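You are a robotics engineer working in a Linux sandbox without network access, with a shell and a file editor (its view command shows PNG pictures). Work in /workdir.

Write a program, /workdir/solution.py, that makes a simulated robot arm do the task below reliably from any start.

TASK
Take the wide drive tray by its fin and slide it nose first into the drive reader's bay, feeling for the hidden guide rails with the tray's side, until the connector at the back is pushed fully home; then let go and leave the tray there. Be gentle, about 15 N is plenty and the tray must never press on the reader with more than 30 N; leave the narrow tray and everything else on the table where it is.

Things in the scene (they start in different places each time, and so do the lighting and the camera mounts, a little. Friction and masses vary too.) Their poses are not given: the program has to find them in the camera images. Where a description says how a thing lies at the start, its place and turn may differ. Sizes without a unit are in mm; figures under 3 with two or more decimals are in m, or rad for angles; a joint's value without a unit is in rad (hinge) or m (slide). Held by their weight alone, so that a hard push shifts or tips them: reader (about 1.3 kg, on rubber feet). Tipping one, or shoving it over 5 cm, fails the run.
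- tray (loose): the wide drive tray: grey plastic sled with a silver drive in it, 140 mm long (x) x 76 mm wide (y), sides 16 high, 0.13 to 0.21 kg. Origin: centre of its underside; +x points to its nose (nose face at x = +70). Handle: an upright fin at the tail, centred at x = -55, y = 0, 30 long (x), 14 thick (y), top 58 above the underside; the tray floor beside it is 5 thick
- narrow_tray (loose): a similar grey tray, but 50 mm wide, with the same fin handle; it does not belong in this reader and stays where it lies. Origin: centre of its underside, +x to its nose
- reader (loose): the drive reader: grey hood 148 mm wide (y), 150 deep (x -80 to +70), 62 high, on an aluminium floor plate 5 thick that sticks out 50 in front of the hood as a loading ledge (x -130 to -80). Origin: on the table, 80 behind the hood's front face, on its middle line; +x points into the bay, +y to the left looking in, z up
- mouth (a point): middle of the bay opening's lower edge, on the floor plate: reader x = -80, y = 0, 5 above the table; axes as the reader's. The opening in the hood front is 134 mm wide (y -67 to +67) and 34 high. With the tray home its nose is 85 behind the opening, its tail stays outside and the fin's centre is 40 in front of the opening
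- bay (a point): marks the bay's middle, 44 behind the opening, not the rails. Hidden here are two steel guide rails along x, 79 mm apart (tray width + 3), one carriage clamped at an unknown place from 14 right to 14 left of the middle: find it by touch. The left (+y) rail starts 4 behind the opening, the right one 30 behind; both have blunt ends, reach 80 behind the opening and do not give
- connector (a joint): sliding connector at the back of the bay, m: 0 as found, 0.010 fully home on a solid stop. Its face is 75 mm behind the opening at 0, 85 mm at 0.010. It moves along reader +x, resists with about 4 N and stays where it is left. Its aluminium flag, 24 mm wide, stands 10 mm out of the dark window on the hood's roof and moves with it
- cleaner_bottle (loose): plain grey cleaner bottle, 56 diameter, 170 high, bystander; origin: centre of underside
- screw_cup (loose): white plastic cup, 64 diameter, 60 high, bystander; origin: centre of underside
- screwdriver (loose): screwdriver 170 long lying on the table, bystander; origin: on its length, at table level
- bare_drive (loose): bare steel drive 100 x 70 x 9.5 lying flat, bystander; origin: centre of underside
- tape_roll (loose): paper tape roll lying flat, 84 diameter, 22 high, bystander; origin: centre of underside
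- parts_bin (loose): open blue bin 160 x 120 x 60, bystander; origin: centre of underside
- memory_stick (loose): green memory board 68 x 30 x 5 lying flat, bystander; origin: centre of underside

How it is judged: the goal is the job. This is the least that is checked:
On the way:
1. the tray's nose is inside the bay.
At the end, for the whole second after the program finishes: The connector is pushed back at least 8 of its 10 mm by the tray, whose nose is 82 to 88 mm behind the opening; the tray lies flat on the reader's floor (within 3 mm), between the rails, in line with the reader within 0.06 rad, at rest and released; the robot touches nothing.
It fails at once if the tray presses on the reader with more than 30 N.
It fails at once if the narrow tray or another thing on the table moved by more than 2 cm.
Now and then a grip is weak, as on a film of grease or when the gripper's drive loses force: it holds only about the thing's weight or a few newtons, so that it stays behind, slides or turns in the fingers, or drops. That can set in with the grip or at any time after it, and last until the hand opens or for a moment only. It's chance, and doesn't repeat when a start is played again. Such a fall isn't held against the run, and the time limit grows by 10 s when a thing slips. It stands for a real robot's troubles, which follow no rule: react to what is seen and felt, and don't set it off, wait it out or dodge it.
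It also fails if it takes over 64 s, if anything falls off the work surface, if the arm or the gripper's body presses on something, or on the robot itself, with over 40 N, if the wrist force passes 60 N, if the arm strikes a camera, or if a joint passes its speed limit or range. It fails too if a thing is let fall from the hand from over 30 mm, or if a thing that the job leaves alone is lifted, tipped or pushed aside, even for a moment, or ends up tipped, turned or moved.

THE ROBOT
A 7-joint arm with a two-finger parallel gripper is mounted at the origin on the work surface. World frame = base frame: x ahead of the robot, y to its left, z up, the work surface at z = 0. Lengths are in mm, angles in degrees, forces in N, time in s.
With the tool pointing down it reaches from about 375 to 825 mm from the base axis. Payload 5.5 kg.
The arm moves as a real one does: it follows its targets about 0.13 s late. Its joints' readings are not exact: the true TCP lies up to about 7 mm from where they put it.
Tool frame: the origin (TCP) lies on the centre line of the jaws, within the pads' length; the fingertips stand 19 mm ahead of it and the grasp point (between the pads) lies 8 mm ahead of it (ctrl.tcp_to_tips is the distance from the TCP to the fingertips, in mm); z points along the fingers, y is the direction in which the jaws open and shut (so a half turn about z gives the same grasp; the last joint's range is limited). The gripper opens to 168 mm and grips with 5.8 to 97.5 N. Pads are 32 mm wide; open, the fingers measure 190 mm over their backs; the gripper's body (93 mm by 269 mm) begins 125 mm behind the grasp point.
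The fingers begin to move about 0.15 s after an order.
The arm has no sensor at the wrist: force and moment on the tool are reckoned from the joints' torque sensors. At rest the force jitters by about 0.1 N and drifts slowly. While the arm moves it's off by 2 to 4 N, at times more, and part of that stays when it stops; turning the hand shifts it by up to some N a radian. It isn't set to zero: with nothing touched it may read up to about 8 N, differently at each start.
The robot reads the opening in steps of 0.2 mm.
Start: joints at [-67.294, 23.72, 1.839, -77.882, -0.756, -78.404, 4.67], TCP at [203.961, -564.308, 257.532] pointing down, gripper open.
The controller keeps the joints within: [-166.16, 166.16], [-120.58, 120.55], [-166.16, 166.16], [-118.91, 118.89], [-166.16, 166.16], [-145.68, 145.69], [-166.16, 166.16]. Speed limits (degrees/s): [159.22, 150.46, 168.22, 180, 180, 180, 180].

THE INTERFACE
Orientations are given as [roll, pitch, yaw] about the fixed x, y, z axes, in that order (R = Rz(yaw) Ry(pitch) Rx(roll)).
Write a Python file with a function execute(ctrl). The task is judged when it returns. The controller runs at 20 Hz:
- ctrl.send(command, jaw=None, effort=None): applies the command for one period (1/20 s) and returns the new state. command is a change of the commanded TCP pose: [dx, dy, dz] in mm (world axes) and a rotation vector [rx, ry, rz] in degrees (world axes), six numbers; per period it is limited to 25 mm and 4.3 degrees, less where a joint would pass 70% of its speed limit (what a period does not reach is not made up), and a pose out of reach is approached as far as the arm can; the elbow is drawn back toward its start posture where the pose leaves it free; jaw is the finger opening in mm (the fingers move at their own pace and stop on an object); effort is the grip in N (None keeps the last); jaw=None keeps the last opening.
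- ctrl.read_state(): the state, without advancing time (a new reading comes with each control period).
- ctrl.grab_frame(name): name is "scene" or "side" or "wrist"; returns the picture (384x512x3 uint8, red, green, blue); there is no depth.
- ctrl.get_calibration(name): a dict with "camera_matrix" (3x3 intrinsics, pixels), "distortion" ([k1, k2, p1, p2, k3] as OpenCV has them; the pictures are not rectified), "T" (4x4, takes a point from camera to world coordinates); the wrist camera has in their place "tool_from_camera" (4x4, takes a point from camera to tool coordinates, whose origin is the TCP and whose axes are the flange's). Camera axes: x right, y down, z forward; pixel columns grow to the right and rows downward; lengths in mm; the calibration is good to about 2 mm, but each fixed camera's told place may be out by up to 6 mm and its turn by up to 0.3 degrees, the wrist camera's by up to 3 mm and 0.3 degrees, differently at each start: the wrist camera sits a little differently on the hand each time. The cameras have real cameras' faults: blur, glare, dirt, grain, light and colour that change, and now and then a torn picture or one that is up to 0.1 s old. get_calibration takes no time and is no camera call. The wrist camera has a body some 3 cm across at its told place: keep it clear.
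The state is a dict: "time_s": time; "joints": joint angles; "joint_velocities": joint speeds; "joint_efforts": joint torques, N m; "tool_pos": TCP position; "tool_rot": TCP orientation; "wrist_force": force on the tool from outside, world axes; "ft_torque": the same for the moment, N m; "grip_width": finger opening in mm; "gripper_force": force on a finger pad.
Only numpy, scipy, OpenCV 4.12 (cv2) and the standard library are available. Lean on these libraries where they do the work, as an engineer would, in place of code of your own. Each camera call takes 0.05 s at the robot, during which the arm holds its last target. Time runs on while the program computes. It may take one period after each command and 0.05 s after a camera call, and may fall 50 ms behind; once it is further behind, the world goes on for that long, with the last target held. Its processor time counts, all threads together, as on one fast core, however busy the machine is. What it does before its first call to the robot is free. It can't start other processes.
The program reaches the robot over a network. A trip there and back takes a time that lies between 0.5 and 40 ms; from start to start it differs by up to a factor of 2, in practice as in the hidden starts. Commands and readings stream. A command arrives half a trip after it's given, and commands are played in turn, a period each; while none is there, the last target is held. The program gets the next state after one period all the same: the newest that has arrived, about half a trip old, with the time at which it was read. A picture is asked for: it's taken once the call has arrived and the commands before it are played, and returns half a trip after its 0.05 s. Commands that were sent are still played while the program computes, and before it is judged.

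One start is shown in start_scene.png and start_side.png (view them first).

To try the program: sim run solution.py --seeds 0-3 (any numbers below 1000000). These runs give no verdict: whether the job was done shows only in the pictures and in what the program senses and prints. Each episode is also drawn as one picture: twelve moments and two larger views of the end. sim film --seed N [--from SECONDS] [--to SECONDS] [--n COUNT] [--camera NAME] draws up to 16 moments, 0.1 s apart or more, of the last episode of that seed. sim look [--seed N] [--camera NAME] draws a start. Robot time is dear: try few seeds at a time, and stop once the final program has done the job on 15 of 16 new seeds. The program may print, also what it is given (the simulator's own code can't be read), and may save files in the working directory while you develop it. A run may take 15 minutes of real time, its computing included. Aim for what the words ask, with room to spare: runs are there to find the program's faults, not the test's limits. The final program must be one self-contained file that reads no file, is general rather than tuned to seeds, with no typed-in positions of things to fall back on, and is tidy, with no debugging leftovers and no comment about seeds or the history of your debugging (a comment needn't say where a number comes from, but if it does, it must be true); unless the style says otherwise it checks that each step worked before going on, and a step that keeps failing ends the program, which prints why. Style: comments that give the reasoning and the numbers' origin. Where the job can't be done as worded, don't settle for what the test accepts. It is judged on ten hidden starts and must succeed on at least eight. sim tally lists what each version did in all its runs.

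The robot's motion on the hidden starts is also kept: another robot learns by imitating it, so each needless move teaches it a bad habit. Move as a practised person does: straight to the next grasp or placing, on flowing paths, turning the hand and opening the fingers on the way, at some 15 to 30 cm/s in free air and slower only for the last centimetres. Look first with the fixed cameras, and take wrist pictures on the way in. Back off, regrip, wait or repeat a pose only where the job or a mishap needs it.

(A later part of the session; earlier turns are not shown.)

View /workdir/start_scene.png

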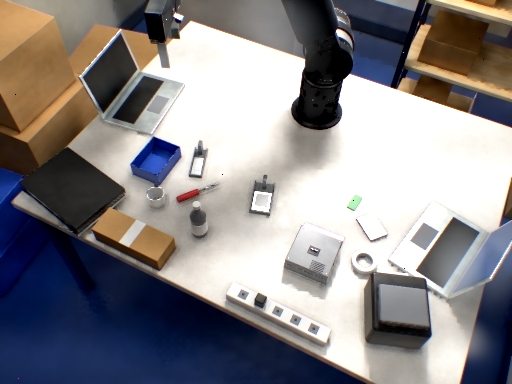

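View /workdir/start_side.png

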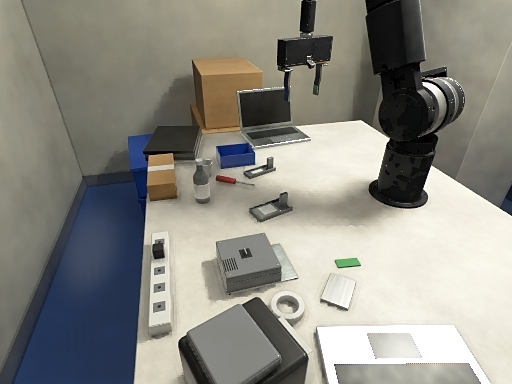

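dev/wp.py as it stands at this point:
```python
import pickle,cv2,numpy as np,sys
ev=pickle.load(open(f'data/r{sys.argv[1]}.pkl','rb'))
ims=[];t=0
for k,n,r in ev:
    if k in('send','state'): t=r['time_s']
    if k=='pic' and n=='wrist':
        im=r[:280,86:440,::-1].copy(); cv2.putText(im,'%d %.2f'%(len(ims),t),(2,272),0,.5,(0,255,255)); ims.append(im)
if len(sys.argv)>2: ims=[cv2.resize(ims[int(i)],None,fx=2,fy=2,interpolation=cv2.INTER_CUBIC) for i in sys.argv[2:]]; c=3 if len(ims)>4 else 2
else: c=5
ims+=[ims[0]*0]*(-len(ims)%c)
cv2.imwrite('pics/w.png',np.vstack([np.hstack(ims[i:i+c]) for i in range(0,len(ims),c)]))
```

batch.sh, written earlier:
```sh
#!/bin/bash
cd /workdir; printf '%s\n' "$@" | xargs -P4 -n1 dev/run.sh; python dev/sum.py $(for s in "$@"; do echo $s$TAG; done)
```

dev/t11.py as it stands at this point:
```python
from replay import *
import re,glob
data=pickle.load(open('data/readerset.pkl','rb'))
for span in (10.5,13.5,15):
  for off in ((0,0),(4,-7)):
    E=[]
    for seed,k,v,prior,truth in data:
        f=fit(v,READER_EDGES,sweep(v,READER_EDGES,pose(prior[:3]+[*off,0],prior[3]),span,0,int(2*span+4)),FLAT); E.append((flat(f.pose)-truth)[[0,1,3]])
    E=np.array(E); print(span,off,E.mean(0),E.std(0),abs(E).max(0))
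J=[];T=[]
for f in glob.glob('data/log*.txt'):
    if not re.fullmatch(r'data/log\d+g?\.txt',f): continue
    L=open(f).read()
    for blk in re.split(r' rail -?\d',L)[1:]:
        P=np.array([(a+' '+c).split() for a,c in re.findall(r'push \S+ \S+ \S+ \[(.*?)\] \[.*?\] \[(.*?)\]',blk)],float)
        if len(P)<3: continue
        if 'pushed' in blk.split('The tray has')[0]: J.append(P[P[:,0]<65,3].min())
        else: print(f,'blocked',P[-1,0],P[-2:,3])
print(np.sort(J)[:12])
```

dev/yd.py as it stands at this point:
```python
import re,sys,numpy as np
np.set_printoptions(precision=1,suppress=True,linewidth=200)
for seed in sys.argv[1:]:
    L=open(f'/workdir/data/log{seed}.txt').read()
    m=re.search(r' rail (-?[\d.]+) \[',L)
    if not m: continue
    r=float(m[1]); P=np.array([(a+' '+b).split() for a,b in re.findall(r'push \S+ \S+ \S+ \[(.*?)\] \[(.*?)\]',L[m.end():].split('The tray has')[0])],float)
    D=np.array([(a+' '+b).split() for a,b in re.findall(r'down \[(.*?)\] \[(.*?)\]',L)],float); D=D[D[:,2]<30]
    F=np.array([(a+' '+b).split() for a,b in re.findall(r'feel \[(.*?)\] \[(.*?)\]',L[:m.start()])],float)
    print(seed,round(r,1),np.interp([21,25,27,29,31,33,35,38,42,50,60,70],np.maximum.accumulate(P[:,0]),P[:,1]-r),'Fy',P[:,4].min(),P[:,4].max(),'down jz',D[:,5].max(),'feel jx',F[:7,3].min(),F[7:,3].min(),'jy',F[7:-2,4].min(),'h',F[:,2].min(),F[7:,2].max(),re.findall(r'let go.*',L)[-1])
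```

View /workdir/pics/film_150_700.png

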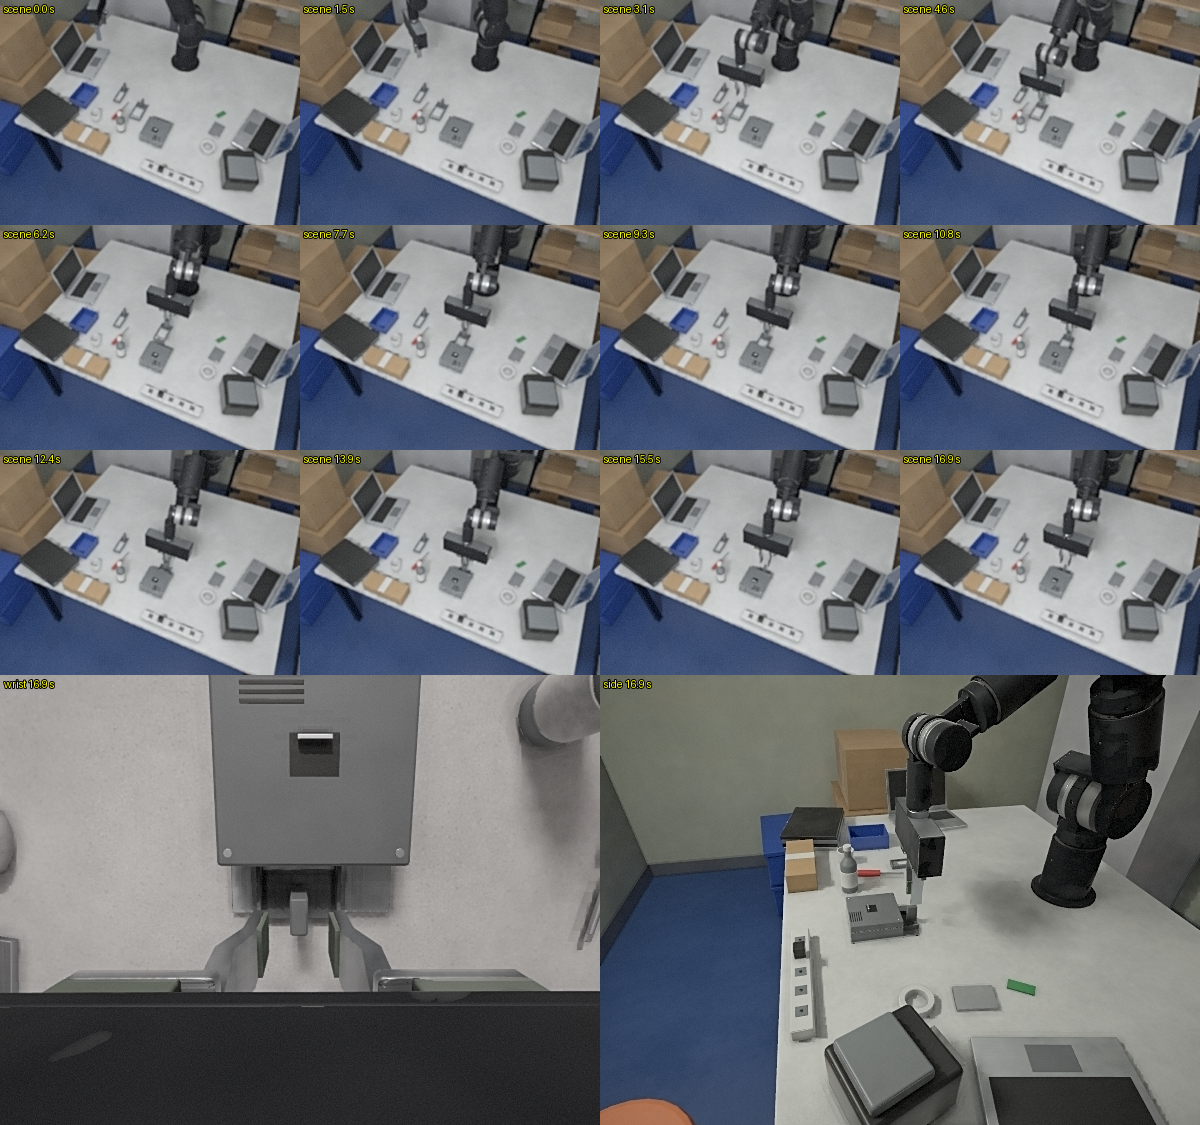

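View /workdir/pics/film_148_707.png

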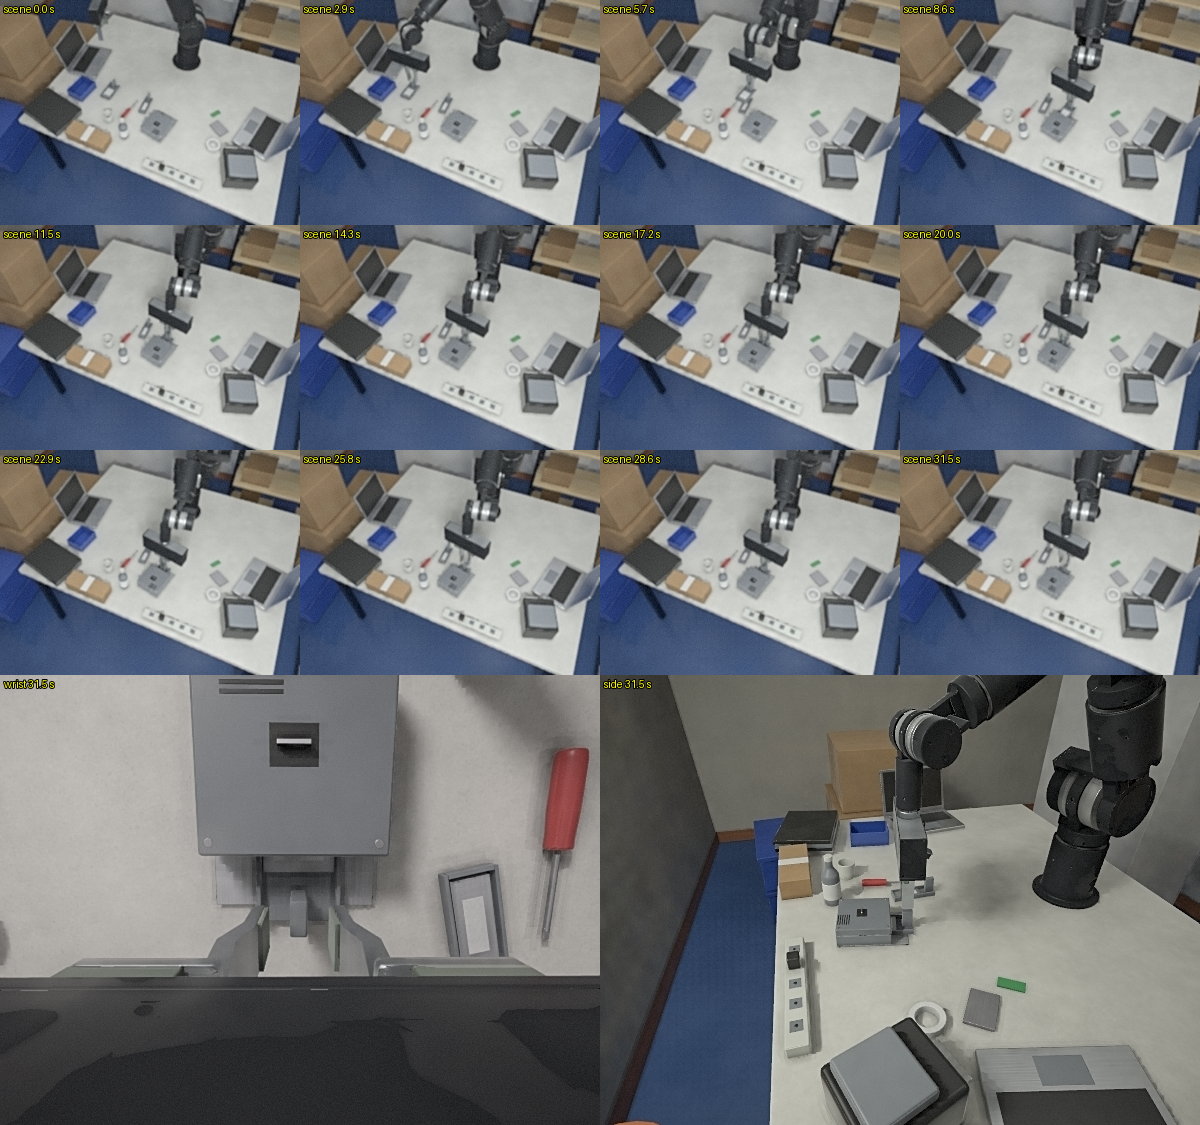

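```bash
cd /workdir && cp solution.py dev/final_v3.py && cp dev/debug.py solution.py && dev/batch.sh 700 707; grep -E 'home|flag| reader \[' data/log700.txt;  grep -vE ' feel| down|in hand|cand' data/log707.txt | awk '/ push /{if($3<72)next} {print}' | cut -c1-140 | head -110
```

```text
== seed 700: ran (21.15 s, 0.19 s of it while the program computed) {'wrist_N': 11.18, 'joint_speed': 0.2}
     Gripping afresh: the grip has gone weak.
     6.22 again [4.62 0.67 2.43 0.3 ] 0.73 0.66 204;     Gripping afresh: the grip has gone weak.
     8.20 again [4.36 0.93 3.09 0.21] 0.71 0.59 204;     15.02 rail 12.73 [ 0.21 -1.83 -0.16];     17.27 met 75.99;     18.02 pushed 86.73 [-5.08  0.46  0.49] 4.84;     18.10 flag 10.4;     19.62 flag 9.9;
     FINAL nose [83.71 11.79  5.   -0.04] 0.86 reader moved [ 3.22  0.23 -0.    0.43]
== seed 707: ran (31.76 s, 0.64 s of it while the program computed) {'wrist_N': 7.18, 'joint_speed': 0.25}
     9.89 rail -3.31 [ 0.29 -2.82  0.74];     12.04 met 74.52;     12.94 pushed 84.51 [-4.4  -0.25  2.32] 4.81;     13.02 flag 0.15;     13.08 flag 0.15;     The connector is 0.2 mm in; pushing again.
     14.58 pushed 86.57 [-4.8  -1.2  -0.44] 4.5;     14.66 flag 0.15;     14.72 flag 0.15;     The connector is 0.2 mm in; pushing again.
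     16.23 pushed 86.27 [-2.83 -0.08  1.41] 4.5;     16.30 flag 0.15;     16.37 flag 0.15;     Gripping afresh: three pushes have not brought the connector home.
     17.03 again [0.59 0.02 6.84 0.21] 0.69 0.59 47;     18.41 flag -0.1;     18.48 flag -0.1;     18.55 found [84.35 -9.31 -0.33 -0.64] 0.0 True;     22.51 pushed 87.92 [-4.57 -2.25 -0.83] 4.5;     22.58 flag -0.1;     22.65 flag -0.1;     Gripping afresh: the tray has stayed behind the fingers.
     23.32 again [1.33 4.15 6.35 1.05] 0.88 0.61 18;     24.69 flag -0.1;     24.76 flag -0.1;     24.83 found [ 73.85 -10.93   0.04  -0.86] 0.0 True;     28.62 pushed 86.78 [-3.98 -2.68  3.37] 4.5;     28.70 flag 0.15;     28.77 flag 0.15;     30.23 flag -0.35;     30.31 flag -0.1;     Stopped: the connector is only 0.0 mm in.

     FINAL nose [ 84.72 -11.92   5.    -0.65] 0.72 reader moved [ 4.82 -4.03 -0.    3.24]
    10.31 reader [686.32  55.17   4.18  -1.48] [690.07  56.53   4.18  -1.16] 0.49 [-18.27  67.81 -78.95]
    10.69 reader [688.57  55.98   4.18  -1.29] [691.07  57.71   4.18  -0.27] 0.57 [ -3.52   1.13 -95.43]
    11.52 reader [690.07  57.02   4.18  -0.68] [689.87  56.7    4.18  -1.06] 0.47 [62.94 -2.95  1.74]
    18.10 reader [689.97  56.86   4.18  -0.87] [692.52  55.8    4.18  -0.7 ] 0.74 [ 0.6  -0.33 -0.86]
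    18.10 flag 10.4
    19.62 reader [692.52  55.8    4.18  -0.7 ] [693.15  55.8    4.18  -0.73] 0.83 [-3.07 -1.34 49.36]
    19.62 flag 9.9
    19.70 home [83.71 11.79 -0.   -0.04] 0.86
    The tray is home and released.
seed 707: ran (31.76 s, 0.64 s of it while the program computed)
  peaks (forces smoothed over 0.04 s; joint_speed as a share of its limit): {'wrist_N': 7.18, 'joint_speed': 0.25}
  printed:
      narrow 0.83 [-109. -165.    0.   14.] 278.0
     0.00 free -92.56
     2.21 tray [ 505.64 -376.79    1.13   -1.57] 0.83 0.62 215 [  51.71   49.05 -140.86]
     2.68 tray [ 505.76 -376.71    1.79   -1.55] 0.86 0.66 208 [  -2.77  -10.44 -125.21]
     3.90 tray [ 506.05 -375.1     2.42   -1.68] 0.83 0.62 202 [ 0.21 -0.31  0.59]
     3.90 grip [ 57.     0.7  -38.17  -0.14] 13.77 69.88
     6.65 reader [659.11  42.76   2.42 -11.25] [660.23  44.74   2.42  -9.79] 0.63 [ -3.52  71.3  -95.52]
     7.03 reader [659.78  43.95   2.42 -10.37] [660.63  45.4    2.42  -9.69] 0.59 [ -4.1   -7.83 -90.57]
     7.84 reader [660.29  44.82   2.42  -9.96] [660.36  45.56   2.42  -9.61] 0.52 [ 62.11 -14.5    1.2 ]
     9.89 rail -3.31 [ 0.29 -2.82  0.74]
    11.74  push 72.46 -4.81 6.5 [70.13 -5.01  7.02] [ 0.12 -0.16  0.7 ] [-0.26  0.28 -0.38]
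    11.79  push 73.26 -4.81 6.5 [70.95 -4.98  7.07] [ 0.07 -0.07  0.43] [-0.27  0.34 -0.65]
    11.84  push 74.06 -4.81 6.5 [71.77 -4.96  7.1 ] [0.03 0.06 0.38] [-0.27  0.41 -0.64]
    11.89  push 74.86 -4.81 6.5 [72.6  -4.96  7.12] [ 0.01 -0.    0.24] [-0.23  0.29 -0.71]
    11.94  push 75.66 -4.81 6.5 [73.43 -4.96  7.11] [ 0.01 -0.02  0.38] [-0.18  0.2  -0.44]
    11.99  push 76.46 -4.81 6.5 [74.24 -4.97  7.1 ] [ 0.12 -0.16  0.61] [ 0.   -0.04 -0.01]
    12.04  push 77.26 -4.81 6.5 [74.52 -5.09  7.01] [-3.73  0.16  1.65] [-3.78  0.2   1.22]
    12.04 met 74.52
    12.09  push 78.06 -4.81 6.34 [74.71 -5.19  6.84] [-5.17  0.    1.76] [-5.19  0.01  1.42]
    12.14  push 78.86 -4.81 6.18 [75.28 -5.21  6.7 ] [-4.73 -0.46  1.66] [-4.77 -0.43  1.28]
    12.19  push 79.66 -4.81 6.02 [76.08 -5.21  6.6 ] [-4.63 -0.59  1.86] [-3.73 -0.59  1.16]
    12.24  push 80.46 -4.81 5.86 [76.94 -5.24  6.51] [-4.57 -0.41  1.89] [-2.38 -0.41  0.8 ]
    12.29  push 81.26 -4.81 5.7 [77.79 -5.26  6.39] [-4.63 -0.53  1.84] [-1.25 -0.41  0.42]
    12.34  push 82.06 -4.81 5.54 [78.57 -5.27  6.23] [-4.73 -0.44  2.06] [-0.17 -0.23  0.33]
    12.39  push 82.86 -4.81 5.38 [79.33 -5.28  6.06] [-4.79 -0.32  1.89] [-0.01  0.04  0.1 ]
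    12.44  push 83.66 -4.81 5.22 [80.11 -5.28  5.89] [-4.78 -0.32  2.04] [-0.14  0.17  0.23]
    12.49  push 84.46 -4.81 5.06 [80.9  -5.27  5.73] [-4.67 -0.44  2.18] [-0.03  0.05  0.27]
    12.54  push 85.26 -4.81 4.9 [81.7  -5.27  5.56] [-4.7  -0.36  2.2 ] [-0.02  0.07  0.28]
    12.59  push 85.72 -4.81 4.81 [82.5  -5.26  5.4 ] [-4.77 -0.28  2.18] [-0.04  0.12  0.23]
    12.64  push 85.72 -4.81 4.81 [83.29 -5.26  5.24] [-4.64 -0.25  2.32] [0.1  0.13 0.28]
    12.69  push 85.72 -4.81 4.81 [83.97 -5.26  5.08] [-4.45 -0.34  2.26] [0.28 0.02 0.18]
    12.74  push 85.72 -4.81 4.81 [84.38 -5.28  4.95] [-4.43 -0.31  2.37] [0.31 0.04 0.22]
    12.79  push 85.72 -4.81 4.81 [84.5  -5.3   4.86] [-4.52 -0.28  2.35] [0.18 0.06 0.13]
    12.84  push 85.72 -4.81 4.81 [84.51 -5.3   4.84] [-4.4  -0.25  2.32] [0.24 0.06 0.08]
    12.94 pushed 84.51 [-4.4  -0.25  2.32] 4.81
    13.02 reader [660.33  45.19   2.42  -9.79] [670.27  42.57   2.42  -9.68] 0.68 [0.01 0.01 0.01]
    13.02 flag 0.15
    13.08 reader [670.27  42.57   2.42  -9.68] [670.27  42.56   2.42  -9.69] 0.68 [-0.01  0.   -0.  ]
    13.08 flag 0.15
    The connector is 0.2 mm in; pushing again.
    13.63  push 72.35 -4.37 11 [72.35 -4.26 11.8 ] [-0.15  0.13 -0.03] [-0.07  0.06 -0.07]
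    13.68  push 72.75 -4.37 11 [72.03 -3.99 11.7 ] [-0.14  0.19 -0.05] [-0.02  0.01 -0.07]
    13.73  push 73.55 -4.37 10.48 [71.85 -3.95 11.7 ] [-0.02  0.22  0.39] [ 0.18 -0.01  0.35]
    13.78  push 74.75 -4.37 9.7 [71.62 -4.18 11.72] [-0.12  0.08  0.07] [ 0.1  -0.12  0.1 ]
    13.83  push 76.25 -4.37 8.73 [71.49 -4.21 11.7 ] [-0.4   0.14  0.07] [-0.2  -0.05  0.11]
    13.88  push 77.75 -4.37 7.75 [72.03 -4.03 11.56] [-0.44  0.11  0.15] [-0.3  -0.08  0.05]
    13.93  push 79.25 -4.37 6.78 [73.39 -3.58 11.19] [-0.09 -0.13  0.88] [ 0.02 -0.29  0.78]
    13.98  push 80.75 -4.37 5.8 [74.64 -3.43 10.37] [-4.55 -0.26  2.22] [-4.38 -0.41  2.1 ]
    14.03  push 82.25 -4.37 4.83 [75.95 -3.76  9.09] [-4.46  0.03  2.93] [-4.22 -0.11  2.76]
    14.08  push 83.75 -4.37 4.5 [77.26 -4.46  7.68] [-4.86  0.73  1.9 ] [-4.59  0.68  1.61]
    14.13  push 85.25 -4.37 4.5 [78.62 -5.36  6.44] [-4.86  0.79  1.61] [-3.49  0.82  0.79]
    14.18  push 86.75 -4.37 4.5 [80.14 -6.06  5.52] [-4.97  0.48  1.77] [-2.58  0.55  0.24]
    14.23  push 88.0 -4.37 4.5 [81.8  -6.34  5.02] [-4.72  0.18  1.71] [-1.22  0.09 -0.26]
    14.28  push 88.0 -4.37 4.5 [83.28 -6.4   4.85] [-4.85 -0.1   1.77] [-0.16 -0.42 -0.39]
    14.33  push 88.0 -4.37 4.5 [84.72 -6.36  4.84] [-4.6  -0.31  1.39] [ 0.19 -0.82 -0.66]
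    14.38  push 88.0 -4.37 4.5 [85.78 -6.33  4.83] [-4.55 -0.32  0.57] [ 0.3  -0.86 -1.18]
    14.43  push 88.0 -4.37 4.5 [86.33 -6.24  4.82] [-4.7  -0.75  0.26] [ 0.15 -1.08 -1.47]
    14.48  push 88.0 -4.37 4.5 [86.57 -6.06  4.84] [-4.8  -1.2  -0.44] [-0.02 -1.26 -2.11]
    14.58 pushed 86.57 [-4.8  -1.2  -0.44] 4.5
    14.66 reader [670.27  42.56   2.42  -9.69] [682.51  39.78   2.42  -9.69] 0.69 [ 1.7   2.19 -0.34]
    14.66 flag 0.15
    14.72 reader [682.51  39.78   2.42  -9.69] [682.56  39.8    2.42  -9.73] 0.68 [ 0.78 -1.55 -0.26]
    14.72 flag 0.15
    The connector is 0.2 mm in; pushing again.
    15.28  push 72.92 -4.95 11 [72.92 -5.87 12.35] [1.29 0.18 0.36] [1.16 0.04 0.29]
    15.32  push 73.32 -4.95 10.74 [72.65 -5.99 12.25] [1.34 0.23 0.55] [ 0.63 -0.03  0.11]
    15.38  push 74.12 -4.95 10.22 [72.45 -6.02 12.24] [1.39 0.37 0.88] [0.24 0.08 0.31]
    15.43  push 75.32 -4.95 9.44 [72.14 -6.12 12.22] [1.44 0.63 1.16] [0.15 0.35 0.66]
    15.47  push 76.82 -4.95 8.47 [72.08 -6.13 12.  ] [1.12 0.68 1.27] [-0.19  0.44  0.79]
    15.53  push 78.32 -4.95 7.49 [72.86 -5.9  11.61] [ 1.31 -0.07  2.07] [-0.02 -0.34  1.53]
    15.57  push 79.82 -4.95 6.52 [74.35 -5.42 10.96] [ 0.99 -0.35  2.53] [-0.37 -0.7   1.79]
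    15.62  push 81.32 -4.95 5.54 [75.09 -4.87  9.8 ] [-3.86 -0.7   4.55] [-5.18 -1.18  3.58]
    15.68  push 82.82 -4.95 4.57 [76.23 -4.37  8.32] [-2.81 -0.82  4.82] [-4.12 -1.22  3.48]
    15.72  push 84.32 -4.95 4.5 [77.45 -4.16  6.87] [-2.9  -0.69  4.56] [-4.11 -0.91  2.82]
    15.78  push 85.82 -4.95 4.5 [78.74 -4.16  5.64] [-3.11 -0.5   4.5 ] [-3.   -0.39  1.91]
    15.82  push 87.32 -4.95 4.5 [80.29 -4.2   4.8 ] [-2.74 -0.57  4.06] [-1.65 -0.09  0.59]
    15.88  push 88.0 -4.95 4.5 [81.84 -4.28  4.42] [-2.83 -0.5   4.09] [-0.69  0.14 -0.01]
    15.93  push 88.0 -4.95 4.5 [83.35 -4.33  4.33] [-2.73 -0.69  4.05] [ 0.44 -0.01 -0.54]
    15.97  push 88.0 -4.95 4.5 [84.7  -4.33  4.34] [-2.45 -0.64  3.29] [ 0.43  0.   -1.19]
    16.02  push 88.0 -4.95 4.5 [85.55 -4.33  4.34] [-2.67 -0.64  3.02] [ 0.23 -0.08 -1.29]
    16.07  push 88.0 -4.95 4.5 [86.   -4.36  4.37] [-2.86 -0.39  2.32] [-0.    0.17 -1.86]
    16.12  push 88.0 -4.95 4.5 [86.27 -4.42  4.45] [-2.83 -0.08  1.41] [-0.14  0.53 -2.48]
    16.23 pushed 86.27 [-2.83 -0.08  1.41] 4.5
    16.30 reader [682.56  39.8    2.42  -9.73] [694.73  37.66   2.42  -9.63] 0.69 [ 2.08 -2.02  0.56]
    16.30 flag 0.15
    16.37 reader [694.73  37.66   2.42  -9.63] [694.81  37.65   2.42  -9.62] 0.7 [ 0.58 -0.88  0.13]
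    16.37 flag 0.15
    Gripping afresh: three pushes have not brought the connector home.
    16.72 let go 1.4 [74.26 -4.91  4.05]
    17.03 again [0.59 0.02 6.84 0.21] 0.69 0.59 47
    18.41 reader [694.81  37.65   2.42  -9.62] [694.63  38.33   2.42  -9.41] 0.53 [-0.06 -0.61  0.02]
    18.41 flag -0.1
    18.48 reader [694.63  38.33   2.42  -9.41] [694.6   38.39   2.42  -9.39] 0.53 [-0.21 -0.65  0.03]
    18.48 flag -0.1
    18.55 search [[  -4.15 -135.55    1.48   14.39    0.47    0.07  167.  ]
     [  73.53 -221.51   -4.96  -89.39    0.1     0.04  216.  ]
     [  79.46 -208.05   17.46  -83.63    0.08    0.04  228.  ]
     [  -5.6  -132.08    8.14   12.36    0.45    0.08  159.  ]
     [ -27.52   -8.32   20.2   179.95    0.2     0.08  224.  ]
     [  99.27  -59.03   15.55    5.02    0.17    0.09  224.  ]
     [  81.41 -200.29   23.6   -83.11    0.08    0.03  219.  ]
     [   0.89 -122.4    26.2    11.84    0.37    0.07  165.  ]
     [  28.3   175.08   30.41  105.71    0.05    0.05  229.  ]
     [   2.04   -8.42    0.12   -0.03    0.39    0.26  163.  ]
     [  12.79   -8.48    0.43   -0.04    0.34    0.27  150.  ]
     [  17.2    -8.61    0.15   -0.18    0.33    0.25  147.  ]
     [  28.02   -8.59    0.11   -0.16    0.4     0.25  138.  ]
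```

```bash
cd /workdir && cat > dev/fc.py <<'E'
import re,glob,numpy as np
rows=[]
for f in sorted(glob.glob('data/log*.txt')):
    L=open(f).read(); m=re.search(r' met (\S+)',L)
    if not m or 'pushed' not in L[m.end():]: continue
    t=float(m[1]); end=m.end()+L[m.end():].index('pushed')
    g=lambda S:np.array([(a+' '+b).split() for a,b in re.findall(r'push \S+ \S+ \S+ \[(.*?)\] \[(.*?)\]',S)],float)
    try:
        A=g(L[:m.start()])[-6:-2]; B=g(L[m.end():end]); C=B[(B[:,0]>t+2)&(B[:,0]<t+7)]
        d=C[:,3:].mean(0)-A[:,3:].mean(0); fl=re.search(r'flag (\S+)',L[end:])[1]
        rows.append((round(-d[0],2),round(d[2],1),round(A[:,3].mean()-B[:,3].min(),1),f[8:-4],fl))
    except Exception as e: pass
for r in sorted(rows): print(*r,end=' | ')
E
python dev/fc.py; python dev/wp.py 707 6 7 8 9 10 11 12 13 14
```

View /workdir/pics/w.png

```text
Traceback (most recent call last):
  File "/workdir/dev/fc.py", line 6, in <module>
    t=float(m[1]); end=m.end()+L[m.end():].index('pushed')
ValueError: could not convert string to float: 'the'
```

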